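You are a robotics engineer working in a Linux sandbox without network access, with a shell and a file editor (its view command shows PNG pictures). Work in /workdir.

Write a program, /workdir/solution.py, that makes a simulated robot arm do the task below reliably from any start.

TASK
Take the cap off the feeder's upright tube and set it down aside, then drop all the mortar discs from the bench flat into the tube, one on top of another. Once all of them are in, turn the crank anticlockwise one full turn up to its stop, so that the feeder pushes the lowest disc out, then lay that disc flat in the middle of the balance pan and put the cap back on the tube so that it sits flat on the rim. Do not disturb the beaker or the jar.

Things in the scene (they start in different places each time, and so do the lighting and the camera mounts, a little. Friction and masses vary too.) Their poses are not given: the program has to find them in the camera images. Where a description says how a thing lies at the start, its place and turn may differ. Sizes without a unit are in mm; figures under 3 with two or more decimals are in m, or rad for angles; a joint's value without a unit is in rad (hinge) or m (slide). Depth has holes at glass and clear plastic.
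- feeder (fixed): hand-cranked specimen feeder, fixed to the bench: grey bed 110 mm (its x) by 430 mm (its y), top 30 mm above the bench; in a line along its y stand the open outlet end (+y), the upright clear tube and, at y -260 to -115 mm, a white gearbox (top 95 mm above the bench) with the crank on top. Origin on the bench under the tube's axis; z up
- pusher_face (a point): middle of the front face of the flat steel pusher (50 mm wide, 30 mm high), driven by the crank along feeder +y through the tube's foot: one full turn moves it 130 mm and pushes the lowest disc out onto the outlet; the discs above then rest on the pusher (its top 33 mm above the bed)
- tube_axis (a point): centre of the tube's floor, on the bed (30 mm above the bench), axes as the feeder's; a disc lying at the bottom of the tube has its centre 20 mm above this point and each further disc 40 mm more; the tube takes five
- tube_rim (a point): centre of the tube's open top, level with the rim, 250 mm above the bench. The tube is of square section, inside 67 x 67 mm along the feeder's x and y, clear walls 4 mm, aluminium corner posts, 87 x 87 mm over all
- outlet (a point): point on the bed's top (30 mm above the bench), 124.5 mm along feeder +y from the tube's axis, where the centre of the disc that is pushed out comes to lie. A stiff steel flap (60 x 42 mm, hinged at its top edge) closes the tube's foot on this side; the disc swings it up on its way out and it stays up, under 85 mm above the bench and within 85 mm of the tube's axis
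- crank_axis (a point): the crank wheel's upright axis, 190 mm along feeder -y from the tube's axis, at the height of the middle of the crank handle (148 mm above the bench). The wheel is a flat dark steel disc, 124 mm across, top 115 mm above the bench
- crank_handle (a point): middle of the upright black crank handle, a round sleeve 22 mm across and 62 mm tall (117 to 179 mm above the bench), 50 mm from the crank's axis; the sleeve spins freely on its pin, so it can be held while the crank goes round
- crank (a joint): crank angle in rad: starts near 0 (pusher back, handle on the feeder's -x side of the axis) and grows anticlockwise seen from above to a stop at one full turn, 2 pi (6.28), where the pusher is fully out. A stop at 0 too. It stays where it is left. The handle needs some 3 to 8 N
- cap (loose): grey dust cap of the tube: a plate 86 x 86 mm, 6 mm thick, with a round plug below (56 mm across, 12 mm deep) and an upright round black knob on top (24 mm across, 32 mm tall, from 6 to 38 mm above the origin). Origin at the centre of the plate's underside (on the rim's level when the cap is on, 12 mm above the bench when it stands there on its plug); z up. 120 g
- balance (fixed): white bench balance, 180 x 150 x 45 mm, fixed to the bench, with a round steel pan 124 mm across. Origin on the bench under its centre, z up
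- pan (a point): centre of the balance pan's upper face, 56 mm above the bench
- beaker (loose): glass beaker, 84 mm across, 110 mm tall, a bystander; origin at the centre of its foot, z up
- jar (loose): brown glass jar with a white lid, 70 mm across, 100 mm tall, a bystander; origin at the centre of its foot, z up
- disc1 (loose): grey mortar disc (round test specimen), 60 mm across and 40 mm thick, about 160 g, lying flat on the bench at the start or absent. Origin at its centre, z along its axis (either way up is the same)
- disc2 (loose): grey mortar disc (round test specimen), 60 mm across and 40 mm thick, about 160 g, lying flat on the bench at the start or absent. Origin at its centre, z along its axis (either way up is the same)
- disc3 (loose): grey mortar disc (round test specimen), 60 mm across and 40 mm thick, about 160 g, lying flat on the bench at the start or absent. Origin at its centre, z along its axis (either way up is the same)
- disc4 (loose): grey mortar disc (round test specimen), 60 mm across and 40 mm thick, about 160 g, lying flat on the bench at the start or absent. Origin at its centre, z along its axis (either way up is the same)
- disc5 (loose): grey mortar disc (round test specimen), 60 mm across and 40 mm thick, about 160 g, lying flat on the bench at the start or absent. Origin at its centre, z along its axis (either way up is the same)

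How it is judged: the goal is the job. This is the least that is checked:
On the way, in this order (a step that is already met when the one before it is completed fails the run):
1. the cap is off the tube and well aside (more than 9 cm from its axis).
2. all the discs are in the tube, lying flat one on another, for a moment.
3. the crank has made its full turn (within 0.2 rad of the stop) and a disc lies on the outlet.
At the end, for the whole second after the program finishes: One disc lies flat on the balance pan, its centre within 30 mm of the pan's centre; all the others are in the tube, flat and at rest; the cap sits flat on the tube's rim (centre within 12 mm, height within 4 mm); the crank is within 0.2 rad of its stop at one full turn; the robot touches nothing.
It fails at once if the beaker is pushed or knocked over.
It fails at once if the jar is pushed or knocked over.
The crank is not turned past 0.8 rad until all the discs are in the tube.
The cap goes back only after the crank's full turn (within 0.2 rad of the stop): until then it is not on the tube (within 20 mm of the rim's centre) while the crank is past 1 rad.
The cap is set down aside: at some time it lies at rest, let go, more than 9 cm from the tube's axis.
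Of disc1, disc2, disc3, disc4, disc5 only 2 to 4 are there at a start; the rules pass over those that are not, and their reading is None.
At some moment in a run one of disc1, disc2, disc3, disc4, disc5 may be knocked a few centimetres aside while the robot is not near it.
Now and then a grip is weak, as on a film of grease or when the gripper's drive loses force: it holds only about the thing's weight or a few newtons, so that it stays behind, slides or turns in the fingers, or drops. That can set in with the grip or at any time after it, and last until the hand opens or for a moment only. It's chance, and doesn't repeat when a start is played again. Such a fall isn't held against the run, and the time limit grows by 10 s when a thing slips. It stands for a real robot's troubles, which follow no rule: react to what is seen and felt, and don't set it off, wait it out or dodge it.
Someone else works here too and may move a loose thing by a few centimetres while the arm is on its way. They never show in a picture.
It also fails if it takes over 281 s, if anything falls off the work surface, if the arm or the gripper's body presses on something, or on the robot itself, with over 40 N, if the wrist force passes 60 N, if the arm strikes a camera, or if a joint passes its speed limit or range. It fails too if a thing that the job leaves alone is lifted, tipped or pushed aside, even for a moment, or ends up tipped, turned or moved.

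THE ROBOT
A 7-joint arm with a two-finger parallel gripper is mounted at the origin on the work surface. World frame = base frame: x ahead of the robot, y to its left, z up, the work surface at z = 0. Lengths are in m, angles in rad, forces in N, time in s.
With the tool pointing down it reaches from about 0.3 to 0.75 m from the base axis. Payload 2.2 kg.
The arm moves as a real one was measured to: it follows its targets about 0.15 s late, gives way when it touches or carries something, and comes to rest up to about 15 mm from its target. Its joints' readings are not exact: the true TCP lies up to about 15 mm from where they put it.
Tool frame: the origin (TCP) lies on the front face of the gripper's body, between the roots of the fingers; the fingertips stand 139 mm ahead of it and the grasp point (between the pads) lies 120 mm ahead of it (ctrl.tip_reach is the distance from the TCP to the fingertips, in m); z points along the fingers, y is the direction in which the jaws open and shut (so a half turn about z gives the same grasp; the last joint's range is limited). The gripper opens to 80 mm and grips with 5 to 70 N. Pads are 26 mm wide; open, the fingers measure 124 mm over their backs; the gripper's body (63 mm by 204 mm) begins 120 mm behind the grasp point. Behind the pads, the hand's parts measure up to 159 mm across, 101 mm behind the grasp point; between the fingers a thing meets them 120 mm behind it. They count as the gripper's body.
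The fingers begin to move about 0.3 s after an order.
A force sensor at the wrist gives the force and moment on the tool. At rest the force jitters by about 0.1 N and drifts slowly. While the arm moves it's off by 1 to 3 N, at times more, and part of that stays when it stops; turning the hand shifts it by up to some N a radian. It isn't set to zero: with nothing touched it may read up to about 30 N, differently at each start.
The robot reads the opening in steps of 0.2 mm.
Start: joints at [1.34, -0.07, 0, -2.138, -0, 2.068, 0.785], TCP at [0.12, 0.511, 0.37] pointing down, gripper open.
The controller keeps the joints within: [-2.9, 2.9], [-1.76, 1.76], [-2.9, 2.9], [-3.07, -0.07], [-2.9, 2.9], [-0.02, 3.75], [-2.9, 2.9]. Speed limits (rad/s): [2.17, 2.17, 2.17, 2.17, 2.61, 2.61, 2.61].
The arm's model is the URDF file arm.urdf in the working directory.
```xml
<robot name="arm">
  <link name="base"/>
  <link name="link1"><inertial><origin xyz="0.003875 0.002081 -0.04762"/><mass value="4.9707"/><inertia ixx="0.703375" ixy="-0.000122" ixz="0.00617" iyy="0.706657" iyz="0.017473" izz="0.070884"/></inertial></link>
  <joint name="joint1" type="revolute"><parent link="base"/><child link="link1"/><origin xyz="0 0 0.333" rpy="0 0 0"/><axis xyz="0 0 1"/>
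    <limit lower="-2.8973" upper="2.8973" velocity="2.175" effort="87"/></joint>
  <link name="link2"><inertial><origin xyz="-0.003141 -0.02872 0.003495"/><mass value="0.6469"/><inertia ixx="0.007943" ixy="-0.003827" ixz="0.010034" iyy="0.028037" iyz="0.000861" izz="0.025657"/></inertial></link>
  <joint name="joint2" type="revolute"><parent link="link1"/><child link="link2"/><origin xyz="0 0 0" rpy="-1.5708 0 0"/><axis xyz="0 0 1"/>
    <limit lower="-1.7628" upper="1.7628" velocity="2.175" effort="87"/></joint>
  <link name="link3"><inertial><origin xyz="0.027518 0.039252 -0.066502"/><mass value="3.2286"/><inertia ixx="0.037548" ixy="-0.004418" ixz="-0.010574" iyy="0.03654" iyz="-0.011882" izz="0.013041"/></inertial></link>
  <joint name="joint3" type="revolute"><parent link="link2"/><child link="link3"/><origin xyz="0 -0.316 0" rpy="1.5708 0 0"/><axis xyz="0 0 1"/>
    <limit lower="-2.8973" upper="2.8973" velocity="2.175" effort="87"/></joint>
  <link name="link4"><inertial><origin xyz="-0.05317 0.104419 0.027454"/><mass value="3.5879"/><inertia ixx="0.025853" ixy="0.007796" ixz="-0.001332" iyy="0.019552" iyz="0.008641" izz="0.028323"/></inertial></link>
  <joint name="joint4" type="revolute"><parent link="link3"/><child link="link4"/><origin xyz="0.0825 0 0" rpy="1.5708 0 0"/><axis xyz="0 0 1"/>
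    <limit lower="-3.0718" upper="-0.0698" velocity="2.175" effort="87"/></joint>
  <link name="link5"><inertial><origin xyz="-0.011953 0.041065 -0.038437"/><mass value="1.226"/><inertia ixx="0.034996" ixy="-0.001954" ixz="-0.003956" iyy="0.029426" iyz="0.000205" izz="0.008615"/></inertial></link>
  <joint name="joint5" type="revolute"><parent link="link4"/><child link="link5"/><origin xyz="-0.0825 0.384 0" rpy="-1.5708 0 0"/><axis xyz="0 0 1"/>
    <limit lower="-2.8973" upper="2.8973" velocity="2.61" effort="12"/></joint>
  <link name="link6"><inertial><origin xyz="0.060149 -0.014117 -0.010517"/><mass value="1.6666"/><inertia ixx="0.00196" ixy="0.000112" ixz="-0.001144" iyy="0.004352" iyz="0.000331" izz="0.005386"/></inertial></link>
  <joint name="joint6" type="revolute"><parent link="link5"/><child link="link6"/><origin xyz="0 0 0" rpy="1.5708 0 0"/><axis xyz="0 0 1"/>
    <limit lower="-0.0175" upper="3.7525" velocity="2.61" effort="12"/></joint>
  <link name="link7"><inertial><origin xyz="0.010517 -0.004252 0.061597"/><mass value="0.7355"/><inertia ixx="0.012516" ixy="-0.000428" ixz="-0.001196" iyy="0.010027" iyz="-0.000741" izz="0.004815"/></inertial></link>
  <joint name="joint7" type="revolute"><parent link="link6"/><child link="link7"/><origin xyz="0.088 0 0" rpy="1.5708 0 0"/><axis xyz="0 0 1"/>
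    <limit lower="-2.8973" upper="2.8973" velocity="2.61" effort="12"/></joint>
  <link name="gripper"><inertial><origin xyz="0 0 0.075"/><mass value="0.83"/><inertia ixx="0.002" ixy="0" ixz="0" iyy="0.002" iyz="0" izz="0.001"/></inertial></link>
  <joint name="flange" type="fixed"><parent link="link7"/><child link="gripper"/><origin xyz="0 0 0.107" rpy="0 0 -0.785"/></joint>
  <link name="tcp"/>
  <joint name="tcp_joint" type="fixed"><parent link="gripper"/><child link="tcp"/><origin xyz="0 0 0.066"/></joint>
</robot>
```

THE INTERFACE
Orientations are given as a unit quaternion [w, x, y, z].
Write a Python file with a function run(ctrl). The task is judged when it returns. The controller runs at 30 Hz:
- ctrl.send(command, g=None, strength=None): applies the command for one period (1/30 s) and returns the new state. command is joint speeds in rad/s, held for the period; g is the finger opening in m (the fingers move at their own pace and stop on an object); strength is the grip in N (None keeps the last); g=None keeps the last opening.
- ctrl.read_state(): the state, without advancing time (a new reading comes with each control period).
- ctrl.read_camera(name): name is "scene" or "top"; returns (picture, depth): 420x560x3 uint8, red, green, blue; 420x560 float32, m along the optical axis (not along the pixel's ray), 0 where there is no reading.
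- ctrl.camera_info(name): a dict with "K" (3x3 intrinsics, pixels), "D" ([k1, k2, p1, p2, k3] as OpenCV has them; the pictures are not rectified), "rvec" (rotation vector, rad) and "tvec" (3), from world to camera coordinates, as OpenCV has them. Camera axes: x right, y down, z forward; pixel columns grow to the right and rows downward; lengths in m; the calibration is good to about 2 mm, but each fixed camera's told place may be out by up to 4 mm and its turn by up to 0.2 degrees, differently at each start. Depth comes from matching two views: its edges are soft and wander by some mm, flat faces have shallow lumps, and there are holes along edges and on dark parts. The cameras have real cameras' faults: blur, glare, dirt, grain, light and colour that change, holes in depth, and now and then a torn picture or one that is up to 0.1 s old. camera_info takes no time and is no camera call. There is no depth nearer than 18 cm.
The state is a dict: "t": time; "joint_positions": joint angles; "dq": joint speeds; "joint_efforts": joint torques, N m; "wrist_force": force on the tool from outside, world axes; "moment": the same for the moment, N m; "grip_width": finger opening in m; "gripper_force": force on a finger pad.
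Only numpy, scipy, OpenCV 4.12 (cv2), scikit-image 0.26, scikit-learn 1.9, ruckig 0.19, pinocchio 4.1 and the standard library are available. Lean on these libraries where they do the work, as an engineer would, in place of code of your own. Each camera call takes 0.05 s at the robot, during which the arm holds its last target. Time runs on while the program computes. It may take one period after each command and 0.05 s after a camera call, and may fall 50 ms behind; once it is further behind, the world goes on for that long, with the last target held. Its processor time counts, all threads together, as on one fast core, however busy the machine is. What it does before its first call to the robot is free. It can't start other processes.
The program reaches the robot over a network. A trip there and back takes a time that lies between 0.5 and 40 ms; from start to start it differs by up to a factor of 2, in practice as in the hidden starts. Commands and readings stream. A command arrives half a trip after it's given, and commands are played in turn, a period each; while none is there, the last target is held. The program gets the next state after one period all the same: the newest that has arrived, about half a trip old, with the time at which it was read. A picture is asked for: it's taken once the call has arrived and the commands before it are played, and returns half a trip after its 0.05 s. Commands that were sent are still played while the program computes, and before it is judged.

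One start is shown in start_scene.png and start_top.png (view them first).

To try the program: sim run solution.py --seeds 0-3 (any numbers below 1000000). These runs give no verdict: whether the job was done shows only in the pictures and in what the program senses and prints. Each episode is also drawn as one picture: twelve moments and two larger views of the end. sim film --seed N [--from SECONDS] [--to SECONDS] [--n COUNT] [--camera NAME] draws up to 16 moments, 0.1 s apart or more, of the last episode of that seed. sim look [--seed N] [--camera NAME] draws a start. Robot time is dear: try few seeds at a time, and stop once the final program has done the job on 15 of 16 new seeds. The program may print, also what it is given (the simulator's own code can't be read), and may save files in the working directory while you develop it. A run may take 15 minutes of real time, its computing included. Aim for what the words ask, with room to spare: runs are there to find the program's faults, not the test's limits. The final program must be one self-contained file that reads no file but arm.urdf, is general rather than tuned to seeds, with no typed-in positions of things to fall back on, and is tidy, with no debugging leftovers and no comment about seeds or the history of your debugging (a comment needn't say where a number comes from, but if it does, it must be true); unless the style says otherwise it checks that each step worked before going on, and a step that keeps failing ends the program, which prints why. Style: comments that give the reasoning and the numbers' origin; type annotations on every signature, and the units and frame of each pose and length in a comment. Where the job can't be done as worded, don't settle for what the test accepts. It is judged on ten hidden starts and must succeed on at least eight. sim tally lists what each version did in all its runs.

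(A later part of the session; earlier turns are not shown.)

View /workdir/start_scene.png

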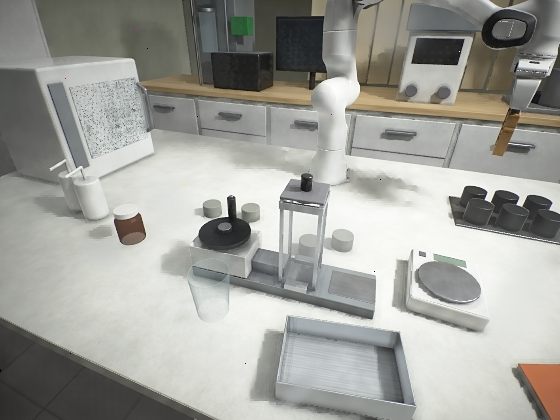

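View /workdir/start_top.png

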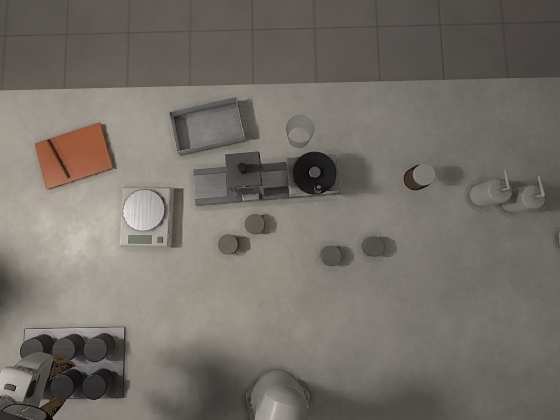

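```bash
cd /workdir; cat > solution.py <<'E'
"""Load a specimen feeder with mortar discs, crank one out, weigh it and recap the tube.

Lengths are in m, angles in rad, forces in N. Unless a comment says otherwise, positions are
in the world frame as the scene camera sees it: the top camera and the arm's readings are both
registered to that camera at run time, so its own mounting error drops out.

A "hand pose" is the array (x, y, z, yaw, pitch): the point midway between the fingertips, the
heading of the tool's x axis, and the lean about the jaw axis (0 is straight down; positive
swings the fingertips towards the heading).
"""
from __future__ import annotations

from collections import deque
from collections.abc import Callable, Sequence
from dataclasses import dataclass
from pathlib import Path
from typing import Any

import cv2
import numpy as np
import pinocchio as pin
from scipy import ndimage
from scipy.optimize import least_squares
from scipy.spatial import cKDTree
from scipy.spatial.transform import Rotation

Array = np.ndarray
Shape = Callable[[Array], Array]  # points (N x 3, the thing's frame) -> signed distances, m

DT = 1 / 30  # s, control period
UP = np.array([0.0, 0.0, 1.0])

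# Sizes from the task description, m. Heights are above the bench, *_Y are along the feeder's y.
DISC_RADIUS, DISC_HALF = 0.030, 0.020
BED_TOP, RIM_TOP, WHEEL_TOP, HANDLE_TOP, PAN_TOP = 0.030, 0.250, 0.115, 0.179, 0.056
TUBE_HALF, BORE_HALF = 0.0435, 0.0335
CRANK_Y, OUTLET_Y, CRANK_RADIUS = -0.190, 0.1245, 0.050
PLUG_DEPTH, PLATE_TOP, KNOB_TOP, KNOB_WIDTH = 0.012, 0.006, 0.038, 0.024  # cap frame
HANDLE_WIDTH = 0.022
OPEN, PAD_HALF = 0.080, 0.013

# The finger is a wedge: thickness against distance from the tip, m, from the task's figures
# and the scene camera's view of it.
FINGER_STATIONS = np.array([0.0, 0.038, 0.085, 0.122])
FINGER_THICKNESS = np.array([0.002, 0.022, 0.038, 0.0395])
BODY_START = 0.139  # m from the fingertips back to the gripper's body

TRAVEL_Z = 0.315  # m, fingertip height that clears the cap's knob and carries a disc over the rim
LOOKOUT = np.array([0.27, 0.0, 0.34, 0.0, 0.0])  # hand pose that leaves the top camera's view free
GRIP = 45.0  # N; some thirty times a disc's weight
TOUCH = 5.0  # N; above the 1 to 3 N by which the wrist sensor errs while the arm moves
TRIES = 5  # attempts at a step before the program gives up


class Failure(Exception):
    """The job cannot go on."""


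class Setback(Exception):
    """This attempt at a step went wrong; look again and retry."""


# ---------------------------------------------------------------------------------- geometry


@dataclass
class Pose:
    """A thing's frame in the world: origin in m, and its axes as the columns of `axes`."""

    origin: Array
    axes: Array

    @staticmethod
    def upright(origin: Sequence[float], yaw: float = 0.0) -> Pose:
        return Pose(np.array(origin, float), Rotation.from_rotvec(yaw * UP).as_matrix())

    def local(self, points: Array) -> Array:
        return (points - self.origin) @ self.axes

    def world(self, points: Array | Sequence[float]) -> Array:
        return np.asarray(points) @ self.axes.T + self.origin

    @property
    def yaw(self) -> float:
        return float(np.arctan2(self.axes[1, 0], self.axes[0, 0]))

    @property
    def tilt(self) -> float:
        return float(np.arccos(np.clip(self.axes[2, 2], -1, 1)))


def wrap(angle: float, period: float = 2 * np.pi) -> float:
    """The angle nearest zero that equals `angle` modulo `period`."""
    return (angle + period / 2) % period - period / 2


def hand_axes(yaw: float, pitch: float) -> Array:
    """The tool's axes in the world for a hand pose's two angles."""
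    cy, sy, cp, sp = np.cos(yaw), np.sin(yaw), np.cos(pitch), np.sin(pitch)
    return np.array([[cy * cp, sy, cy * sp], [sy * cp, -cy, sy * sp], [sp, 0.0, -cp]])


def shifted(pose: Array, offset: Array) -> Array:
    """A hand pose moved by `offset` (m, world)."""
    return pose + np.r_[offset, 0.0, 0.0]


def solid(*overshoots: Array) -> Array:
    """Signed distance to a solid, from how far each point lies beyond each pair of its faces."""
    beyond = np.stack(overshoots)
    return np.linalg.norm(np.maximum(beyond, 0), axis=0) + np.minimum(beyond.max(axis=0), 0)


def between(value: Array, low: float, high: float) -> Array:
    return np.maximum(low - value, value - high)


def box(p: Array, half_x: float, y: tuple[float, float], z: tuple[float, float]) -> Array:
    return solid(abs(p[:, 0]) - half_x, between(p[:, 1], *y), between(p[:, 2], *z))


def cylinder(p: Array, radius: float, z: tuple[float, float], y: float = 0.0) -> Array:
    return solid(np.hypot(p[:, 0], p[:, 1] - y) - radius, between(p[:, 2], *z))


def disc_shape(p: Array) -> Array:
    return cylinder(p, DISC_RADIUS, (-DISC_HALF, DISC_HALF))


def cap_shape(p: Array) -> Array:
    return np.minimum.reduce([box(p, 0.043, (-0.043, 0.043), (0.0, PLATE_TOP)),
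                              cylinder(p, 0.028, (-PLUG_DEPTH, PLATE_TOP)),
                              cylinder(p, KNOB_WIDTH / 2, (0.0, KNOB_TOP))])


def tube_shape(p: Array) -> Array:
    return box(p, TUBE_HALF, (-TUBE_HALF, TUBE_HALF), (0.0, RIM_TOP))


def feeder_shape(p: Array) -> Array:
    """Bed, gearbox, wheel, pusher and capped tube. The solids run on below the bench."""
    return np.minimum.reduce([box(p, 0.055, (-0.260, 0.170), (-0.1, BED_TOP)),
                              box(p, 0.055, (-0.260, -0.115), (-0.1, 0.095)),
                              cylinder(p, 0.062, (0.100, WHEEL_TOP), CRANK_Y),
                              box(p, 0.025, (-0.2, -0.036), (0.0, 0.063)),
                              box(p, TUBE_HALF, (-TUBE_HALF, TUBE_HALF), (0.229, 0.256))])


def fit(points: Array, shape: Shape, guess: Pose, free: Sequence[int]) -> tuple[Pose, Array]:
    """Fit a shape to points; return its pose and which points lie on it.

    `free` picks what may change out of (x, y, z, turn about world x, y, z). The first pass has
    a wide basin; the second ignores the stray points that soft depth edges give.
    """
    sample = points[::len(points) // 1500 + 1]

    def moved(values: Array) -> Pose:
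        change = np.zeros(6)
        change[list(free)] = values
        # Turns are scaled to the motion of a point 50 mm out, to match the shifts.
        return Pose(guess.origin + change[:3], pin.exp3(change[3:] / 0.05) @ guess.axes)

    def misfit(values: Array) -> Array:
        return shape(moved(values).local(sample))

    values = np.zeros(len(free))
    for loss in ("soft_l1", "cauchy"):
        values = least_squares(misfit, values, loss=loss, f_scale=0.002, x_scale=0.01,
                               ftol=1e-4, max_nfev=20).x
    pose = moved(values)
    return pose, abs(shape(pose.local(points))) < 0.004


# ----------------------------------------------------------------------------------- cameras


class Camera:
    """A fixed depth camera that gives a world point for each pixel."""

    def __init__(self, ctrl: Any, name: str) -> None:
        self.ctrl, self.name = ctrl, name
        info = ctrl.camera_info(name)
        self.matrix, self.distortion = np.array(info["K"], float), np.array(info["D"], float)
        axes = cv2.Rodrigues(np.array(info["rvec"], float))[0].T
        self.pose = Pose(-axes @ np.ravel(info["tvec"]), axes)
        pixels = np.dstack(np.meshgrid(np.arange(560.0), np.arange(420.0)))
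        flat = cv2.undistortPoints(pixels.reshape(-1, 1, 2), self.matrix, self.distortion)
        self.rays = np.dstack([flat.reshape(420, 560, 2), np.ones((420, 560))])  # camera frame

    def depth(self, frames: int = 3) -> Array:
        """Median depth of a few frames, which drops a torn one; NaN where most have a hole."""
        stack = np.array([self.ctrl.read_camera(self.name)[1] for _ in range(frames)])
        count = (stack > 0).sum(axis=0)
        stack.sort(axis=0)  # the holes, being zero, come first
        middle = [np.take_along_axis(stack, np.minimum(frames - 1 - k, frames - 1)[None], 0)[0]
                  for k in (count // 2, (count - 1) // 2)]
        return np.where(2 * count > frames, (middle[0] + middle[1]) / 2, np.nan)

    def points(self, depth: Array) -> Array:
        return self.pose.world(self.rays * depth[..., None])

    def look(self, frames: int = 3) -> Array:
        return self.points(self.depth(frames))

    def at_height(self, z: float) -> Array:
        """Where each pixel's ray crosses the level plane at height z."""
        return self.points((z - self.pose.origin[2]) / (self.rays @ self.pose.axes[2]))

    def project(self, points: Array) -> Array:
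        """Pixel (column, row) of each world point."""
        return cv2.projectPoints(self.pose.local(points), np.zeros(3), np.zeros(3),
                                 self.matrix, self.distortion)[0].reshape(-1, 2)

    def level(self, depth: Array) -> None:
        """Correct the mount's height and lean, so that the bench comes out as z = 0."""
        points = self.points(depth)
        bench = points[in_reach(points) & (abs(points[..., 2]) < 0.012)][::5]
        if len(bench) < 500:
            raise Failure(f"the {self.name} camera does not see the bench")
        spread = np.c_[bench[:, :2] - self.pose.origin[:2], np.ones(len(bench))]
        slope_x, slope_y, rise = least_squares(lambda c: spread @ c - bench[:, 2], np.zeros(3),
                                               loss="cauchy", f_scale=0.002).x
        self.pose = Pose(self.pose.origin - rise * UP,
                         pin.exp3(np.array([-slope_y, slope_x, 0.0])) @ self.pose.axes)


def in_reach(points: Array) -> Array:
    """Which points lie over the part of the bench ahead of the robot that it can work on."""
    radius = np.hypot(points[..., 0], points[..., 1])
    return (points[..., 0] > 0.2) & (radius > 0.24) & (radius < 0.80)


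def near(points: Array, centre: Array, radius: float) -> Array:
    """Which points lie within `radius` of the upright line through `centre`."""
    return np.hypot(points[..., 0] - centre[0], points[..., 1] - centre[1]) < radius


def widest(mask: Array) -> tuple[tuple[int, int], float]:
    """Centre (row, column) and radius, in pixels, of the largest circle within a mask."""
    closed = cv2.morphologyEx(mask.astype(np.uint8), cv2.MORPH_CLOSE, np.ones((3, 3)))
    _, radius, _, (column, row) = cv2.minMaxLoc(cv2.distanceTransform(closed, cv2.DIST_L2, 5))
    return (row, column), radius


def hand_error(camera: Camera, points: Array, hand: Pose, width: float) -> Array | None:
    """How far the hand is seen from `hand` (m, world), or None if it is not seen well.

    The outline of fingers and body gives the shift across the line of sight. The fingers' flat
    sides give the shift along it, provided that they face the camera.
    """
    middle = hand.world([0.0, 0.0, -0.08])
    sight = (middle - camera.pose.origin) / np.linalg.norm(middle - camera.pose.origin)
    facing = float(sight @ hand.axes[:, 0])
    if abs(facing) < 0.65:
        return None
    parts = [[(x, side * (width / 2 + y), -s) for x in (-PAD_HALF, PAD_HALF)
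              for s, thick in zip(FINGER_STATIONS, FINGER_THICKNESS) for y in (0, thick)]
             for side in (-1, 1)]
    # The lower 50 mm of the body, which is about 36 x 198 mm in outline there.
    parts.append([(x, y, -s) for x in (-0.018, 0.018) for y in (-0.099, 0.099)
                  for s in (BODY_START, BODY_START + 0.05)])
    outlines = [camera.project(hand.world(part)) for part in parts]
    low = np.floor(np.vstack(outlines).min(axis=0)).astype(int) - 4
    high = np.ceil(np.vstack(outlines).max(axis=0)).astype(int) + 4
    low[1] = int(outlines[2][1::2, 1].max())  # stop short of the part that is not modelled
    zoom, search = 4, 14  # quarter-pixel steps, over some 30 mm each way
    if (low < search).any() or (high + search > (560, 420)).any():
        return None
    template = np.zeros((high - low)[::-1] * zoom, np.float32)
    for outline in outlines:
        cv2.fillConvexPoly(template, cv2.convexHull(np.int32((outline - low + 0.5) * zoom)), 1.0)
    window = hand.local(points[low[1] - search:high[1] + search, low[0] - search:high[0] + search])
    seen = (abs(window[..., 0]) < 0.05) & (abs(window[..., 1]) < 0.125) & (window[..., 2] < 0.022)
    mask = cv2.morphologyEx(seen.astype(np.float32), cv2.MORPH_CLOSE, np.ones((3, 3)))
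    scores = cv2.matchTemplate(cv2.resize(mask, None, fx=zoom, fy=zoom), template,
                               cv2.TM_CCOEFF_NORMED)
    _, score, _, corner = cv2.minMaxLoc(scores)
    if score < 0.89:  # a hand in full view scores 0.93 or more, a part-hidden one 0.8
        return None
    metres_per_pixel = camera.pose.local(middle)[2] / camera.matrix[0, 0]
    across = camera.pose.axes[:, :2] @ (np.array(corner) / zoom - search) * metres_per_pixel
    sides = window[seen & (window[..., 2] > -0.11), 0] - across @ hand.axes[:, 0]
    along = (sides + np.sign(facing) * PAD_HALF) / facing
    # The finger's other faces and the gaps between its ribs all lie behind the flat side.
    return across + sight * np.percentile(along, 35)


# --------------------------------------------------------------------------------------- arm


class Arm:
    """Cartesian motion, grip and touch, on top of the joint-speed interface.

    The arm acts as springs and dampers, in the joints and at the flange, with dry friction in
    the joints. The figures below are rounded from a fit to logged moves. Leading the target by
    the spring stretch that they predict keeps the fingertips on their path; an integrator
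    takes up what is left.
    """

    JOINT_SPRING = np.array([40.0, 30, 50, 25, 35, 25, 10])  # N m/rad
    JOINT_DAMPER = np.array([7.0, 7, 6, 7, 3, 2.5, 1.4])  # N m s/rad
    FLANGE_SPRING = np.repeat([750.0, 15.0], 3)  # N/m, N m/rad
    FLANGE_DAMPER = np.repeat([35.0, 2.0], 3)  # N s/m, N m s/rad
    FRICTION = np.array([1.0, 1.4, 0.75, 0.74, 0.8, 0.84, 0.37])  # N m
    DELAY = 3  # periods from a command to its effect in the readings
    SPEED = np.array([1.3, 1.3, 1.3, 1.3, 1.6, 1.6, 1.7])  # rad/s; under two thirds of the limits

    def __init__(self, ctrl: Any) -> None:
        self.ctrl = ctrl
        self.model = pin.buildModelFromUrdf(str(Path("arm.urdf")))
        self.data = self.model.createData()
        self.tcp, self.flange = (self.model.getFrameId(n) for n in ("tcp", "gripper"))
        self.low = self.model.lowerPositionLimit + 0.03
        self.high = self.model.upperPositionLimit - 0.03
        self.sightings: list[tuple[Array, Array]] = []  # (place, error of the readings there), m
        self.error_map = np.zeros((4, 3))
        self.state = ctrl.read_state()
        self.joints = np.array(self.state["joint_positions"])  # where the joints should be
        self.target = self.joints.copy()  # what the controller has been told
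        self.past = deque([self.joints] * (self.DELAY + 1), self.DELAY + 1)
        self.forces = deque([np.array(self.state["wrist_force"])], 6)
        self.speed, self.push, self.trim = np.zeros(7), np.zeros(7), np.zeros(7)
        self.yielding = False  # True in contact, where correcting the path would build up force
        self.opening = OPEN
        self.held_width: float | None = None
        start = self.hand()
        self.pose = np.r_[start.origin, start.yaw, 0.0]  # the hand pose being followed

    # ---- kinematics

    def error_at(self, place: Array) -> Array:
        """True fingertip position less the one that the readings give, m."""
        return np.r_[1.0, place] @ self.error_map

    def learn(self, error: Array) -> None:
        """Take in a sighting of the hand, `error` (m) away from where it was thought to be.

        Small joint offsets give an error that is smooth over the workspace, so it is fitted as
        affine in position, with slopes of about 15 mm/m weighed against 1 mm of noise.
        """
        before = self.error_at(self.pose[:3])
        self.sightings.append((self.pose[:3].copy(), before + error))
        places, errors = (np.array(column) for column in zip(*self.sightings))
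        design = np.c_[np.ones(len(places)), places]
        ridge = np.diag([0.0, 1.0, 1.0, 1.0]) * (1 / 15) ** 2
        self.error_map = np.linalg.solve(design.T @ design + ridge, design.T @ errors)
        self.pose = shifted(self.pose, self.error_at(self.pose[:3]) - before)

    def hand(self) -> Pose:
        """The tool frame now, with its origin moved out to the fingertips."""
        pin.framesForwardKinematics(self.model, self.data, np.array(self.state["joint_positions"]))
        tcp = self.data.oMf[self.tcp]
        tips = tcp.translation + tcp.rotation[:, 2] * self.ctrl.tip_reach
        return Pose(tips + self.error_at(tips), tcp.rotation.copy())

    def jacobian(self, joints: Array, frame: int) -> Array:
        return pin.computeFrameJacobian(self.model, self.data, joints, frame,
                                        pin.LOCAL_WORLD_ALIGNED)

    def solve(self, pose: Array, joints: Array, rounds: int = 3) -> tuple[Array, float]:
        """Joints for a hand pose, starting from `joints`, and the miss that remains (m or rad).

        A weak pull of joint 3 towards zero uses up the spare freedom and keeps the elbow up.
        """
        axes = hand_axes(pose[3], pose[4])
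        place = pose[:3] - self.error_at(pose[:3]) - axes[:, 2] * self.ctrl.tip_reach
        for _ in range(rounds):
            jacobian = self.jacobian(joints, self.tcp)
            now = pin.updateFramePlacement(self.model, self.data, self.tcp)
            miss = np.r_[place - now.translation, pin.log3(axes @ now.rotation.T)]
            normal, pull = jacobian.T @ jacobian + 1e-5 * np.eye(7), jacobian.T @ miss
            normal[2, 2] += 1e-4
            pull[2] -= 1e-4 * joints[2]
            step = np.linalg.solve(normal, pull)
            joints = np.clip(joints + step / max(1.0, abs(step).max() / 0.3), self.low, self.high)
        return joints, float(np.linalg.norm(miss))

    def reaches(self, pose: Array) -> bool:
        """Whether a hand pose can be held with every joint inside its range."""
        bearing = np.arctan2(pose[1], pose[0])
        wrist = np.pi / 4 + bearing - pose[3]  # joint 7 when the hand points down
        if abs(wrist) > 2.6:
            return False
        return self.solve(pose, np.array([bearing, 0.2, 0, -2.2, 0, 2.4, wrist]), 15)[1] < 0.002

    # ---- servo

    def step(self, pose: Array) -> None:
        """Follow `pose` for one period."""
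        joints = self.solve(pose, self.joints)[0]
        speed = (joints - self.joints) / DT
        acceleration = np.clip((speed - self.speed) / DT, -4.0, 4.0)
        self.pose, self.joints, self.speed = pose, joints, speed
        self.past.append(joints)
        lag = self.past[0] - self.state["joint_positions"]
        if self.yielding:
            lag = np.zeros(7)
        flange = self.jacobian(joints, self.flange)
        spring = np.diag(self.JOINT_SPRING) + flange.T * self.FLANGE_SPRING @ flange
        damper = np.diag(self.JOINT_DAMPER) + flange.T * self.FLANGE_DAMPER @ flange
        inertia = pin.crba(self.model, self.data, joints)
        # Push each joint the way it has to go, with a little less than its friction.
        self.push += 0.6 * (np.clip((speed + 3.0 * lag) / 0.008, -1, 1) - self.push)
        self.trim = np.clip(self.trim + 2.0 * DT * spring @ lag, -4.0, 4.0)
        torque = (inertia @ acceleration + damper @ speed + 0.85 * self.FRICTION * self.push
                  + self.trim)
        wanted = np.clip(joints + np.linalg.solve(spring, torque), self.low, self.high)
        command = np.clip((wanted - self.target) / DT, -1.3 * self.SPEED, 1.3 * self.SPEED)
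        self.target = self.target + command * DT
        self.state = self.ctrl.send(command, g=self.opening, strength=GRIP)
        self.forces.append(np.array(self.state["wrist_force"]))

    def wait(self, seconds: float) -> None:
        for _ in range(round(seconds / DT)):
            self.step(self.pose)

    def settle(self) -> None:
        """Wait, for a second at most, until the fingertips rest within 0.7 mm of their goal."""
        for count in range(30):
            self.step(self.pose)
            if (count > self.DELAY and abs(self.state["dq"]).max() < 0.015
                    and np.linalg.norm(self.hand().origin - self.pose[:3]) < 0.0007):
                return

    def force(self, periods: int = 2) -> Array:
        """Wrist force (N, world, not zeroed), averaged over the last few periods."""
        return np.mean(list(self.forces)[-periods:], axis=0)

    # ---- moves

    def move(self, *poses: Array) -> None:
        """Go through hand poses in straight minimum-jerk legs whose ends overlap a little."""
        start = self.pose
        legs = np.diff([start, *poses], axis=0)
        legs = legs[abs(legs).max(axis=1) > 1e-5]
        if not len(legs):
            return
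        spans, joints, pose = [], self.joints, start
        for leg in legs:
            # A minimum-jerk leg peaks at 1.875 times its mean speed and 5.77 length / span^2.
            length = np.linalg.norm(leg[:3])
            span = max(0.3, 1.875 * length / 0.55, np.sqrt(5.77 * length / 1.6))
            for _ in range(8):
                pose, before = pose + leg / 8, joints
                joints, miss = self.solve(pose, joints, 6)
                if miss > 0.01:
                    raise Setback("the path leaves the arm's reach")
                span = max(span, 1.875 * 8 * np.max(abs(joints - before) / self.SPEED))
            spans.append(span)
        spans = np.array(spans)
        begins = np.r_[0.0, np.cumsum(spans[:-1] - 0.3 * np.minimum(spans[:-1], spans[1:]))]
        for time in np.arange(DT, begins[-1] + spans[-1] + DT, DT):
            u = np.clip((time - begins) / spans, 0, 1)
            self.step(start + (u ** 3 * (10 - 15 * u + 6 * u ** 2)) @ legs)
            self.check_hold()

    def travel(self, goal: Array, height: float = TRAVEL_Z) -> None:
        """Go up to `height` (m, fingertips), across, and down to `goal`; then settle."""
        rise, above = self.pose.copy(), goal.copy()
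        rise[2], above[2] = max(rise[2], height), max(goal[2], height)
        self.move(rise, above, goal)
        self.settle()

    def feel(self, offset: Array, speed: float) -> bool:
        """Creep by `offset` (m, world) at `speed` (m/s); return True if something stopped it."""
        self.wait(0.1)
        rest, start, length = self.force(4), self.pose, np.linalg.norm(offset)
        done, pace, still = 0.0, 0.0, 0
        while still <= self.DELAY + 1:
            pace = min(pace + 0.25 * DT, speed, np.sqrt(2 * 0.25 * (length - done)))
            done = min(done + pace * DT, length)
            still += done >= length
            self.step(shifted(start, offset * done / length))
            self.check_hold()
            change = self.force() - rest
            if -change @ offset / length > TOUCH or np.linalg.norm(change) > 2 * TOUCH:
                self.relax()
                return True
        return False

    def relax(self) -> None:
        """Bring the goal back to where the hand is, which takes the load off a contact."""
        self.yielding = True
        start, offset = self.pose, self.hand().origin - self.pose[:3]
        for share in np.linspace(0.25, 1, 4):
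            self.step(shifted(start, share * offset))

    def halt(self) -> None:
        """Brake from whatever speed the hand has."""
        jacobian = self.jacobian(self.joints, self.tcp)
        twist = jacobian @ self.speed
        for share in np.linspace(1, 0, 8)[1:]:
            self.step(self.pose + share * DT * np.r_[twist[:3], twist[5], 0.0])

    # ---- fingers

    def grip(self, width: float) -> None:
        """Close on something `width` (m) across and check that it is that thing."""
        self.opening, self.yielding = 0.0, True
        self.wait(0.4)
        widths: deque[float] = deque(maxlen=5)
        for _ in range(60):
            self.step(self.pose)
            widths.append(self.state["grip_width"])
            if len(widths) == 5 and np.ptp(widths) < 0.0005 and widths[-1] < OPEN - 0.002:
                break
        if abs(widths[-1] - width) > 0.003:
            raise Setback(f"the fingers closed to {widths[-1] * 1e3:.0f} mm, not {width * 1e3:.0f}")
        self.held_width = widths[-1]

    def check_hold(self) -> None:
        if self.held_width is not None and self.state["grip_width"] < self.held_width - 0.006:
            self.held_width = None
            self.halt()
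            raise Setback("it slipped out of the fingers")

    def release(self, opening: float = OPEN) -> None:
        self.opening, self.held_width = opening, None
        for _ in range(60):
            self.step(self.pose)
            if self.state["grip_width"] > opening - 0.002:
                break
        self.yielding = False


# ------------------------------------------------------------------------------------- bench


class Bench:
    """What the cameras know: the fixed things from a first survey, the loose ones on demand."""

    def __init__(self, top: Camera, scene: Camera) -> None:
        self.top, self.scene = top, scene
        top_depth, scene_depth = top.depth(5), scene.depth(5)
        top.level(top_depth)
        scene.level(scene_depth)
        from_top = self.fit_feeder(top.points(top_depth), self.guess_feeder(top.points(top_depth)))
        self.feeder = self.fit_feeder(scene.points(scene_depth), from_top)
        # Once both are level, the cameras differ by little more than a sideways shift.
        top.pose.origin = top.pose.origin + self.feeder.origin - from_top.origin
        self.view = top.points(top_depth)  # the top camera's latest points
        self.rim = self.feeder.world([0.0, 0.0, RIM_TOP])
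        self.pan = self.find_pan()
        self.background = self.bare_heights()  # m, for each pixel of the top camera
        self.discs: list[Pose] = []  # those outside the tube
        self.cap: Pose | None = None
        self.find_loose()

    # ---- fixed things

    @staticmethod
    def guess_feeder(points: Array) -> Pose:
        """The cap and the wheel are the widest level patches at their heights."""
        centres = []
        for height in (RIM_TOP + PLATE_TOP, WHEEL_TOP):
            patch = in_reach(points) & (abs(points[..., 2] - height) < 0.008)
            if centres:
                patch &= near(points, centres[0], 0.28) & ~near(points, centres[0], 0.10)
            labels, count = ndimage.label(patch)
            if not count:
                raise Failure("the feeder is not in view")
            largest = np.argmax(np.bincount(labels[patch]))
            centres.append(points[labels == largest].mean(axis=0))
        along = centres[0] - centres[1]
        return Pose.upright([*centres[0][:2], 0.0], np.arctan2(-along[0], along[1]))

    @staticmethod
    def fit_feeder(points: Array, guess: Pose) -> Pose:
        points = points[points[..., 2] > 0.008]
        local = guess.local(points)
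        posts = (tube_shape(local) < 0.015) & (between(local[:, 2], 0.036, 0.229) < 0)
        points = points[(feeder_shape(local) < 0.015) & ~posts]
        if len(points) > 1000:
            feeder, on_it = fit(points, feeder_shape, guess, (0, 1, 5))
            if on_it.mean() > 0.55:
                return feeder
        raise Failure("what is in view does not match the feeder's shape")

    def find_pan(self) -> Array:
        """Centre of the pan's face: the widest round patch at its height."""
        smooth = cv2.medianBlur(np.nan_to_num(self.view[..., 2]).astype(np.float32), 5)
        patch = in_reach(self.view) & (abs(smooth - PAN_TOP) < 0.0055)
        pixel, radius = widest(patch)
        if radius < 12:  # the pan's radius is some 20 pixels
            raise Failure("the balance pan is not in view")
        level = self.top.at_height(PAN_TOP)
        centre = level[pixel]
        for _ in range(3):
            centre = level[patch & near(level, centre, 0.068)].mean(axis=0)
        return centre

    def bare_heights(self) -> Array:
        """The first view's heights with the discs on the bench taken out."""
        heights = self.view[..., 2].copy()
        level = self.top.at_height(2 * DISC_HALF)
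        on_feeder = feeder_shape(self.feeder.local(level).reshape(-1, 3)).reshape(heights.shape)
        patch = (in_reach(level) & (abs(heights - 2 * DISC_HALF) < 0.009) & (on_feeder > 0.012))
        while True:
            pixel, radius = widest(patch)
            if radius < 6:  # a disc's radius is some 10 pixels
                return heights
            centre = level[pixel]
            ring = near(level, centre, 0.048) & ~near(level, centre, 0.038)
            if radius < 12.5 and np.mean(heights[ring] < 0.015) > 0.55:
                heights[near(level, centre, 0.037)] = 0.0
            patch &= ~near(level, centre, 0.033)

    def refine_rim(self, points: Array) -> None:
        """Fit the open tube's collar (its top 20 mm) in a view of the scene camera."""
        points = points[between(points[..., 2], RIM_TOP - 0.018, RIM_TOP + 0.004) < 0]
        local = self.feeder.local(points)
        points = points[(tube_shape(local) < 0.008) & (abs(local[:, :2]).max(axis=1) > 0.037)]
        if len(points) > 150:
            tube, on_it = fit(points, tube_shape, self.feeder, (0, 1, 2))
            if on_it.mean() > 0.8:
                self.rim = tube.world([0.0, 0.0, RIM_TOP])

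    # ---- loose things

    def look(self) -> None:
        self.view = self.top.look()
        self.find_loose()

    def arm_pixels(self) -> Array:
        """Where the top camera sees the arm at the lookout, with the soft edge around it."""
        return cv2.dilate(np.uint8(self.view[..., 2] > 0.32), np.ones((7, 7))) > 0

    def find_loose(self) -> None:
        """Explain whatever stands above the background as discs or the cap."""
        heights = self.view[..., 2]
        x, y, _ = np.moveaxis(self.feeder.local(self.view), -1, 0)
        floor = np.nan_to_num(self.background)
        # The feeder's moving parts count as background: pusher and flap, and the crank.
        floor[(abs(x) < 0.036) & (between(y, -0.12, 0.092) < 0)] = 0.080
        floor[np.hypot(x, y - CRANK_Y) < 0.070] = HANDLE_TOP
        floor[np.maximum(abs(x), abs(y)) < TUBE_HALF + 0.008] = RIM_TOP - 0.008
        left = in_reach(self.view) & (heights > floor + 0.010) & ~self.arm_pixels()
        self.discs, self.cap = [], None
        while True:
            pixel, radius = widest(left)
            if radius < 5:  # 15 mm; anything thinner is the flicker of an edge
                return
            core = np.zeros(left.shape, np.uint8)
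            cv2.circle(core, pixel[::-1], int(radius), 1, -1)
            found = self.identify(self.view[left & (core > 0)], self.view[left])
            left &= core == 0
            if found is not None:
                shape, pose = found
                left[left] = shape(pose.local(self.view[left])) > 0.008
                if shape is disc_shape:
                    self.discs.append(pose)
                else:
                    self.cap = pose

    def identify(self, core: Array, points: Array) -> tuple[Shape, Pose] | None:
        """Say what the patch `core` is part of; `points` are all that are not yet explained."""
        if len(core) < 30:
            return None
        centre = np.median(core, axis=0)
        points = points[near(points, centre, 0.065)]
        level = points[abs(points[:, 2] - centre[2]) < 0.006, :2].astype(np.float32)
        if len(level) < 20:
            level = points[:, :2].astype(np.float32)
        edge = np.radians(cv2.minAreaRect(level)[2])
        knob = near(core, centre, 0.008) & (core[:, 2] > centre[2] + 0.018)
        if knob.sum() > 5:
            shape, guess = cap_shape, Pose.upright(centre - PLATE_TOP * UP, edge)
            free = (0, 1, 2, 5)
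        else:
            shape, guess = disc_shape, Pose.upright(centre - DISC_HALF * UP)
            points, free = points[near(points, centre, 0.038)], (0, 1, 2)
        pose, on_it = fit(points, shape, guess, free)
        return (shape, pose) if on_it.mean() > 0.7 else None

    def stack_height(self) -> float | None:
        """Height (m above the bench) of what the top camera sees down the tube."""
        through = abs(self.feeder.local(self.top.at_height(RIM_TOP))[..., :2]).max(axis=-1)
        inside = self.view[(through < BORE_HALF - 0.006) & near(self.view, self.rim, 0.025)]
        return float(np.median(inside[:, 2])) if len(inside) >= 8 else None

    def crank_angle(self, about: float) -> float:
        """The crank's angle, counting whole turns so as to come nearest to `about`."""
        local = self.feeder.local(self.view) - [0.0, CRANK_Y, 0.0]
        handle = local[near(local, np.zeros(2), 0.070)
                       & (between(local[..., 2], HANDLE_TOP - 0.03, HANDLE_TOP + 0.01) < 0)]
        if len(handle) < 8:
            raise Setback("the crank's handle is not in view")
        x, y, _ = handle.mean(axis=0)
        return about + wrap(np.arctan2(-y, -x) - about)

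    def handle_at(self, angle: float) -> Array:
        """The point on the bench under the crank's handle."""
        return self.feeder.world([-CRANK_RADIUS * np.cos(angle),
                                  CRANK_Y - CRANK_RADIUS * np.sin(angle), 0.0])

    def obstacles(self) -> Array:
        """Points on everything that stands on the bench, glass included."""
        arm = self.arm_pixels()
        found = [self.view[(self.view[..., 2] > 0.008) & ~arm]]
        # Glass shows as a broad hole in the depth: take it to be as tall as the beaker.
        holes = cv2.morphologyEx(np.uint8(np.isnan(self.view[..., 2])), cv2.MORPH_OPEN,
                                 np.ones((4, 4))) > 0
        glass = self.top.at_height(0.110)[holes & ~arm]
        found.append(glass[~near(glass, self.pan, 0.13) & ~near(glass, self.rim, 0.09)
                           & ~near(glass, self.feeder.world([0.0, CRANK_Y, 0.0]), 0.07)])
        # Soft edges round off the tube, so its square is put in as well.
        grid = np.linspace(-TUBE_HALF, TUBE_HALF, 9)
        found.append(self.feeder.world([(x, y, RIM_TOP) for x in grid for y in grid]))
        return np.vstack(found)

    def free_spot(self) -> Array:
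        """A clear place on the bench (m, world), near the tube and in view from the lookout."""
        x, y = np.meshgrid(np.arange(0.33, 0.56, 0.01), np.arange(-0.42, 0.42, 0.01))
        spots = np.c_[x.ravel(), y.ravel()]
        spots = spots[np.linalg.norm(spots, axis=1) > 0.37]
        room = cKDTree(self.obstacles()[::2, :2]).query(spots)[0]
        # 13 cm of room lets the cap and a neighbour each be shifted without meeting.
        merit = np.minimum(room, 0.13) - 0.05 * np.linalg.norm(spots - self.rim[:2], axis=1)
        best = np.argmax(merit)
        if room[best] < 0.075:
            raise Failure("there is no free place on the bench")
        return np.r_[spots[best], 0.0]


def clearance(obstacles: Array, pose: Array, opening: float) -> float:
    """Least sideways gap (m) between obstacles and the hand as it comes down to `pose`."""
    x, y, z = Pose(pose[:3], hand_axes(pose[3], pose[4])).local(obstacles).T
    reach = 0.005 - z  # how far up the hand each point comes, with 5 mm to spare
    thick = np.interp(reach, FINGER_STATIONS, FINGER_THICKNESS)
    gaps = [solid(abs(x) - PAD_HALF, between(abs(y) - opening / 2, 0.0, thick))[reach > 0],
            solid(abs(x) - 0.0315, abs(y) - 0.102)[reach > BODY_START],
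            # The wrist, and the lobe that sticks out of it over one half of the body.
            (np.hypot(x, y) - 0.050)[reach > 0.195],
            (np.hypot(x - 0.015, y - 0.055) - 0.035)[reach > 0.195]]
    return float(np.concatenate([*gaps, [1.0]]).min())


# --------------------------------------------------------------------------------------- job


class Job:
    """The steps of the task. Each starts from a fresh look and is checked by the next one."""

    def __init__(self, ctrl: Any) -> None:
        top, scene = Camera(ctrl, "top"), Camera(ctrl, "scene")
        self.arm = Arm(ctrl)
        self.bench = Bench(top, scene)
        self.total = len(self.bench.discs)
        self.crank = 0.0  # rad, as last known
        if not self.total:
            raise Failure("there is no disc on the bench")
        self.say(f"found the feeder, the pan and {self.total} discs")

    def say(self, text: str) -> None:
        print(f"{self.arm.state['t']:6.1f} s  {text}")

    def look(self) -> None:
        self.arm.opening = OPEN
        self.arm.travel(LOOKOUT)
        self.bench.look()

    def achieve(self, name: str, done: Callable[[], bool], attempt: Callable[[], None]) -> None:
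        """Make attempts, with a look after each, until the look shows the step done."""
        reason = "the result did not pass the check"
        for _ in range(TRIES):
            if done():
                break
            try:
                attempt()
            except Setback as setback:
                reason = str(setback)
                self.say(f"{name}: {reason}")
                self.arm.release()
            self.look()
        if not done():
            raise Failure(f"could not {name}: {reason}")
        self.say(f"done: {name}")

    # ---- handling

    def sight_hand(self) -> Array:
        """Correct the arm's readings if the scene camera sees the hand; return its points."""
        points = self.bench.scene.look()
        error = hand_error(self.bench.scene, points, self.arm.hand(), self.arm.state["grip_width"])
        if error is not None and np.linalg.norm(error) < 0.03:
            self.arm.learn(error)
        return points

    def choose_grasp(self, tips: Array, thing: Pose, shape: Shape, opening: float,
                     yaws: Array) -> Array:
        """The hand pose at `tips` (m, world) with room around it and least turn of the wrist."""
        obstacles = self.bench.obstacles()
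        obstacles = obstacles[near(obstacles, tips, 0.15)]
        obstacles = obstacles[shape(thing.local(obstacles)) > 0.008]
        poses = [np.r_[tips, yaw, 0.0] for yaw in yaws]
        gaps = [clearance(obstacles, pose, opening) for pose in poses]
        merits = [min(gap, 0.02) - 0.003 * abs(yaw) for gap, yaw in zip(gaps, yaws)]
        for index in np.argsort(merits)[::-1]:
            if gaps[index] > 0.0 and self.arm.reaches(poses[index]):
                return poses[index]
        raise Setback("there is no way in for the fingers")

    def grasp(self, pose: Array, width: float, opening: float, hover: float) -> None:
        """Come down on `pose` from `hover` (m) above it and grip something `width` across."""
        arm = self.arm
        arm.opening = opening
        above = shifted(pose, hover * UP)
        arm.travel(above)
        self.sight_hand()
        if not arm.sightings:
            raise Setback("the scene camera does not see the hand")
        arm.move(above)
        arm.settle()
        if arm.feel(-hover * UP, 0.05):
            arm.yielding = False
            arm.move(above)
            raise Setback("the fingers met something on the way down")
        arm.grip(width)
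        arm.yielding = False

    def pick_disc(self, disc: Pose) -> Pose:
        """Grip a disc by its upper half; return its pose in the hand's frame."""
        tips = disc.origin - 0.002 * UP
        pose = self.choose_grasp(tips, disc, disc_shape, OPEN, np.radians(np.arange(-120, 181, 10)))
        self.grasp(pose, 2 * DISC_RADIUS, OPEN, 0.055)
        return self.in_hand(disc)

    def pick_cap(self) -> Pose:
        """Grip the cap by its knob, square to its plate; return its pose in the hand's frame."""
        cap = self.bench.cap
        if cap is None:
            raise Setback("the cap is not in view")
        tips = cap.world([0.0, 0.0, PLATE_TOP + 0.006])
        yaws = wrap(cap.yaw, np.pi / 2) + np.pi / 2 * np.arange(-1, 2)
        self.grasp(self.choose_grasp(tips, cap, cap_shape, OPEN, yaws), KNOB_WIDTH, OPEN, 0.055)
        return self.in_hand(cap)

    def in_hand(self, thing: Pose) -> Pose:
        hand = self.arm.hand()
        return Pose(hand.local(thing.origin), hand.axes.T @ thing.axes)

    def carry(self, held: Pose, place: Array, yaw: float) -> None:
        """Take what is held (pose in the hand's frame) to where its origin is at `place`."""
        self.arm.travel(np.r_[place - hand_axes(yaw, 0.0) @ held.origin, yaw, 0.0])

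    def see_held(self, held: Pose, shape: Shape, above: float) -> tuple[Pose, Array]:
        """Find the held thing (world pose) from the points higher than `above` (m)."""
        view = self.bench.scene.look()
        hand = self.arm.hand()
        guess = Pose(hand.world(held.origin), hand.axes @ held.axes)
        points = view[near(view, guess.origin, 0.075) & (view[..., 2] > above)]
        x, y, z = hand.local(points).T
        finger = (abs(x) < PAD_HALF + 0.006) & (abs(y) > self.arm.state["grip_width"] / 2 - 0.004)
        points = points[~(finger & (z < 0.005)) & (shape(guess.local(points)) < 0.02)]
        if len(points) < 100:
            raise Setback("nothing is seen between the fingers")
        pose, on_it = fit(points, shape, guess, range(5) if shape is disc_shape else range(6))
        self.say(f"DBG held {((pose.origin-guess.origin)*1e3).round(1)} tilt {np.degrees(pose.axes[:2,2]).round(1)} n {len(points)} {on_it.mean():.2f}")
        if on_it.mean() < 0.6:
            raise Setback("what is between the fingers is not seen clearly")
        return pose, view

    def set_down(self, drop: float) -> None:
        """Lower what is held onto a surface about `drop` (m) below it, and let go."""
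        self.arm.feel(-(drop + 0.006) * UP, 0.025)
        self.arm.release()

    def enter_tube(self, thing: Pose, bottom: float, depth: float) -> None:
        """Lower the held `thing`, whose underside is `bottom` (m) below its origin, into the bore.

        It stops `depth` (m) in, or when it seats. Should it land on the rim, the places 3 mm
        to each side are tried.
        """
        arm, bench = self.arm, self.bench
        gap = 0.006
        start = np.r_[arm.hand().origin + bench.rim + (bottom + gap) * UP - thing.origin,
                      arm.pose[3:]]
        for x, y in ((0, 0), (1, 0), (-1, 0), (0, 1), (0, -1), (1, 1), (-1, -1), (1, -1), (-1, 1)):
            arm.move(shifted(start, bench.feeder.axes @ [0.003 * x, 0.003 * y, 0.0]))
            arm.settle()
            f0=arm.force(4)
            stopped = arm.feel(-(gap + depth) * UP, 0.025)
            entered = start[2] - arm.hand().origin[2] - gap
            self.say(f"DBG enter {stopped} {entered*1e3:.1f} F {(arm.force()-f0).round(1)} err {((arm.hand().origin-arm.pose[:3])*1e3).round(1)}")
            if not stopped or entered > 0.007:
                return
            arm.yielding = False
            arm.move(np.r_[arm.pose[:2], start[2:]])
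        raise Setback("it does not go into the tube")

    # ---- the steps

    def cap_aside(self) -> bool:
        cap = self.bench.cap
        return cap is not None and not near(cap.origin, self.bench.rim, 0.13)

    def remove_cap(self) -> None:
        spot = self.bench.free_spot()
        held = self.pick_cap()
        self.arm.move(shifted(self.arm.pose, 0.03 * UP))
        self.carry(held, spot + (PLUG_DEPTH + 0.015) * UP, 0.0)
        self.set_down(0.015)
        self.arm.move(shifted(self.arm.pose, 0.06 * UP))
        self.arm.settle()
        self.sight_hand()

    def load_disc(self) -> None:
        """Drop the disc that is furthest from the tube, and so has most room, down the bore."""
        arm, bench = self.arm, self.bench
        disc = max(bench.discs, key=lambda d: np.linalg.norm(d.origin - bench.rim))
        held = self.pick_disc(disc)
        self.carry(held, bench.rim + (DISC_HALF + 0.022) * UP, 0.0)
        disc, view = self.see_held(held, disc_shape, RIM_TOP + 0.005)
        bench.refine_rim(view)
        self.say(f"DBG rim {(bench.feeder.local(bench.rim)*1e3).round(1)}")
        # Go in as far as leaves the fingertips 4 mm above the rim, so the walls guide the fall.
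        sticks_out = arm.hand().origin[2] - (disc.origin[2] - DISC_HALF)
        self.enter_tube(disc, DISC_HALF, sticks_out - 0.004)
        arm.release()

    def turn_crank(self) -> None:
        arm, bench = self.arm, self.bench
        self.crank = bench.crank_angle(self.crank)
        # 36 mm of the sleeve between the pads leaves the gripper's body 30 mm above the rim.
        height = (HANDLE_TOP - 0.036) * UP
        self.grasp(np.r_[bench.handle_at(self.crank) + height, bench.feeder.yaw, 0.0],
                   HANDLE_WIDTH, OPEN, 0.06)
        arm.yielding = True
        rest, angle, pace = arm.force(4), self.crank, 0.0
        # The hand lags by the load over the arm's stiffness, so the goal may run past the stop.
        while angle < 2 * np.pi + 0.45:
            pace = min(pace + 1.5 * DT, 1.1 if angle < 2 * np.pi - 0.3 else 0.4)
            angle += pace * DT
            arm.step(np.r_[bench.handle_at(angle) + height, arm.pose[3:]])
            x, y, _ = bench.feeder.local(arm.hand().origin)
            self.crank += wrap(np.arctan2(CRANK_Y - y, -x) - self.crank)
            arm.check_hold()
            load = np.linalg.norm(arm.force() - rest)
            if load > 30.0:
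                arm.relax()
                raise Setback("the crank is jammed")
            if load > 14.0 and self.crank > 2 * np.pi - 0.1:  # it turns with 8 N at most
                break
        self.say(f"DBG crank {angle:.2f} {self.crank:.2f} {load:.1f}")
        arm.relax()
        arm.release()

    def crank_turned(self) -> bool:
        self.say(f"DBG crank seen {self.bench.crank_angle(self.crank):.2f}")
        return self.bench.crank_angle(self.crank) > 2 * np.pi - 0.12 and bool(self.bench.discs)

    def disc_on_pan(self) -> bool:
        return any(near(disc.origin, self.bench.pan, 0.012) and disc.tilt < 0.1
                   for disc in self.bench.discs)

    def weigh_disc(self) -> None:
        bench = self.bench
        if not bench.discs:
            raise Setback("the disc that was pushed out is not in view")
        held = self.pick_disc(bench.discs[0])
        self.carry(held, bench.pan + (DISC_HALF + 0.015) * UP, self.arm.pose[3])
        self.set_down(0.015)

    def cap_seated(self) -> bool:
        cap = self.bench.cap
        return cap is not None and np.linalg.norm(cap.origin - self.bench.rim) < 0.009

    def replace_cap(self) -> None:
        bench = self.bench
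        held = self.pick_cap()
        self.carry(held, bench.rim + (PLUG_DEPTH + 0.022) * UP, bench.feeder.yaw)
        cap, _ = self.see_held(held, cap_shape, RIM_TOP + 0.005)
        self.enter_tube(cap, PLUG_DEPTH, PLUG_DEPTH + 0.005)
        self.arm.release()

    def run(self) -> None:
        bench = self.bench
        self.achieve("set the cap aside", self.cap_aside, self.remove_cap)
        for count in range(1, self.total + 1):
            self.achieve(f"load disc {count}", lambda: len(bench.discs) <= self.total - count,
                         self.load_disc)
            self.say(f"DBG stack {bench.stack_height()}")
        self.achieve("turn the crank", self.crank_turned, self.turn_crank)
        self.achieve("lay the disc on the pan", self.disc_on_pan, self.weigh_disc)
        self.achieve("put the cap back", self.cap_seated, self.replace_cap)
        self.say(f"DBG cap {bench.feeder.local(bench.cap.origin)} disc {bench.discs[0].origin-bench.pan}")


def run(ctrl: Any) -> None:
    try:
        Job(ctrl).run()
    except (Failure, Setback) as failure:
        print(f"stopped: {failure}")
E
cat > off.py <<'E'
import pickle,numpy as np,time,pinocchio as pin,cv2,sys
import solution as S
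np.set_printoptions(precision=1,suppress=True,linewidth=160)
class Replay:
    tip_reach=.1393
    def __init__(s,d): s.d=d;s.i=0
    def camera_info(s,n): return s.d['info'][n]
    def read_camera(s,n): s.i+=1;return s.d[n][s.i%len(s.d[n])]
class Dyn:
    tip_reach=.1393
    def __init__(s,delay=2,fs=1.):
        s.M=pin.buildModelFromUrdf('arm.urdf');s.D=s.M.createData();s.q=np.array([1.34,-0.07,0,-2.138,0,2.068,0.785]);s.v=np.zeros(7);s.qt=s.q.copy();s.buf=[np.zeros(7)]*delay;s.t=0;s.fs=fs;s.log=[]
    def read_state(s): return dict(t=s.t,joint_positions=s.q+np.random.randn(7)*3e-5,dq=s.v+np.random.randn(7)*1e-3,wrist_force=np.zeros(3),grip_width=.08)
    def send(s,c,g=None,strength=None):
        s.buf.append(c);c=s.buf.pop(0);n=16;h=1/30/n
        J=pin.computeFrameJacobian(s.M,s.D,s.q,s.M.getFrameId('gripper'),pin.LOCAL_WORLD_ALIGNED)
        K=np.diag([39,28.4,51,25.7,35,26,10.6])+J.T*np.repeat([760,13.6],3)@J;Dm=np.diag([7.3,6.8,6.3,7.3,3,2.6,1.45])+J.T*np.repeat([35,1.8],3)@J
        Mm=pin.crba(s.M,s.D,s.q);Mm=np.triu(Mm)+np.triu(Mm,1).T+np.diag([.13,.28,.15,.1,.05,.05,.04]);f=np.array([1,1.4,.75,.74,.8,.84,.37])*s.fs
        A=Mm+h*Dm;Ai=np.linalg.inv(A);l=np.zeros(7)
        for _ in range(n):
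            s.qt=s.qt+c*h;v=Ai@(Mm@s.v+h*(K@(s.qt-s.q)-np.array([.19,-.83,.18,.86,0,.23,0])+l))
            for it in range(3):
                for j in range(7):
                    nl=np.clip(l[j]-v[j]/(h*Ai[j,j]),-f[j],f[j]);v+=Ai[:,j]*h*(nl-l[j]);l[j]=nl
            s.v=v;s.q=s.q+v*h
        s.t+=1/30;return s.read_state()
if __name__=='__main__':
  if sys.argv[1]=='p':
    for k in range(8):
        c=Replay(pickle.load(open(f'data/s{k}.pk','rb')));top,sc=S.Camera(c,'top'),S.Camera(c,'scene');o=top.pose.origin.copy()
        t=time.process_time();b=S.Bench(top,sc);t=time.process_time()-t
        t2=time.process_time();b.look();t2=time.process_time()-t2
        print(k,f'{t:.2f} {t2:.2f}','feeder',b.feeder.origin*1e3,round(b.feeder.yaw,3),'topshift',(top.pose.origin-o)*1e3,'pan',b.pan*1e3,'cap',b.cap and (b.feeder.local(b.cap.origin)*1e3,round(S.wrap(b.cap.yaw-b.feeder.yaw,np.pi/2),2)),'crank',round(b.crank_angle(0),2),'spot',b.free_spot()*1e3)
        P=sc.look();b.refine_rim(P);print('    rim',b.feeder.local(b.rim)*1e3)
        for d in b.discs:
            Q=P[S.near(P,d.origin,.042)&(P[...,2]>.006)&(P[...,2]<.05)]
            print('    ',d.origin*1e3,len(Q),(S.fit(Q,S.disc_shape,d,(0,1,2))[0].origin-d.origin)*1e3 if len(Q)>200 else '')
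  else:
    for delay,fs in((2,1),(3,1),(2,.85),(3,1.2)):
        c=Dyn(delay,fs);a=S.Arm(c);E=[]
        st=a.step;hist=[]
        def step(p):
            st(p);hist.append(p[:3]);E.append(np.r_[a.hand().origin-hist[max(0,len(hist)-2-delay)],abs(a.state['dq']).max()])
        a.step=step
        for g in ([.58,0,.315,0,0],[.36,-.1,.075,.3,0],[.58,0,.285,0,0],[.45,.2,.075,1.5,0],[.27,0,.34,0,0],[.6,.02,.285,0,0]):
            t=c.t;E.clear();a.travel(np.array(g));e1=abs(np.array(E)).max(0)*[1e3,1e3,1e3,1];t1=c.t;e=(a.hand().origin-a.pose[:3])*1e3
            E.clear();a.move(a.pose+[.002,-.002,-.003,0,0]);a.settle();t2=c.t;e2=(a.hand().origin-a.pose[:3])*1e3
            E.clear();a.feel(-.025*S.UP,.025)
            print(f'{t1-t:.1f}',e1,e,f'{t2-t1:.1f}',e2,'desc',abs(np.array(E)).max(0)[:3]*1e3,'tilt',np.degrees(a.hand().axes[:2,2]))
        print()
E
export OMP_NUM_THREADS=1 OPENBLAS_NUM_THREADS=1; python3 off.py p; python3 off.py d
```

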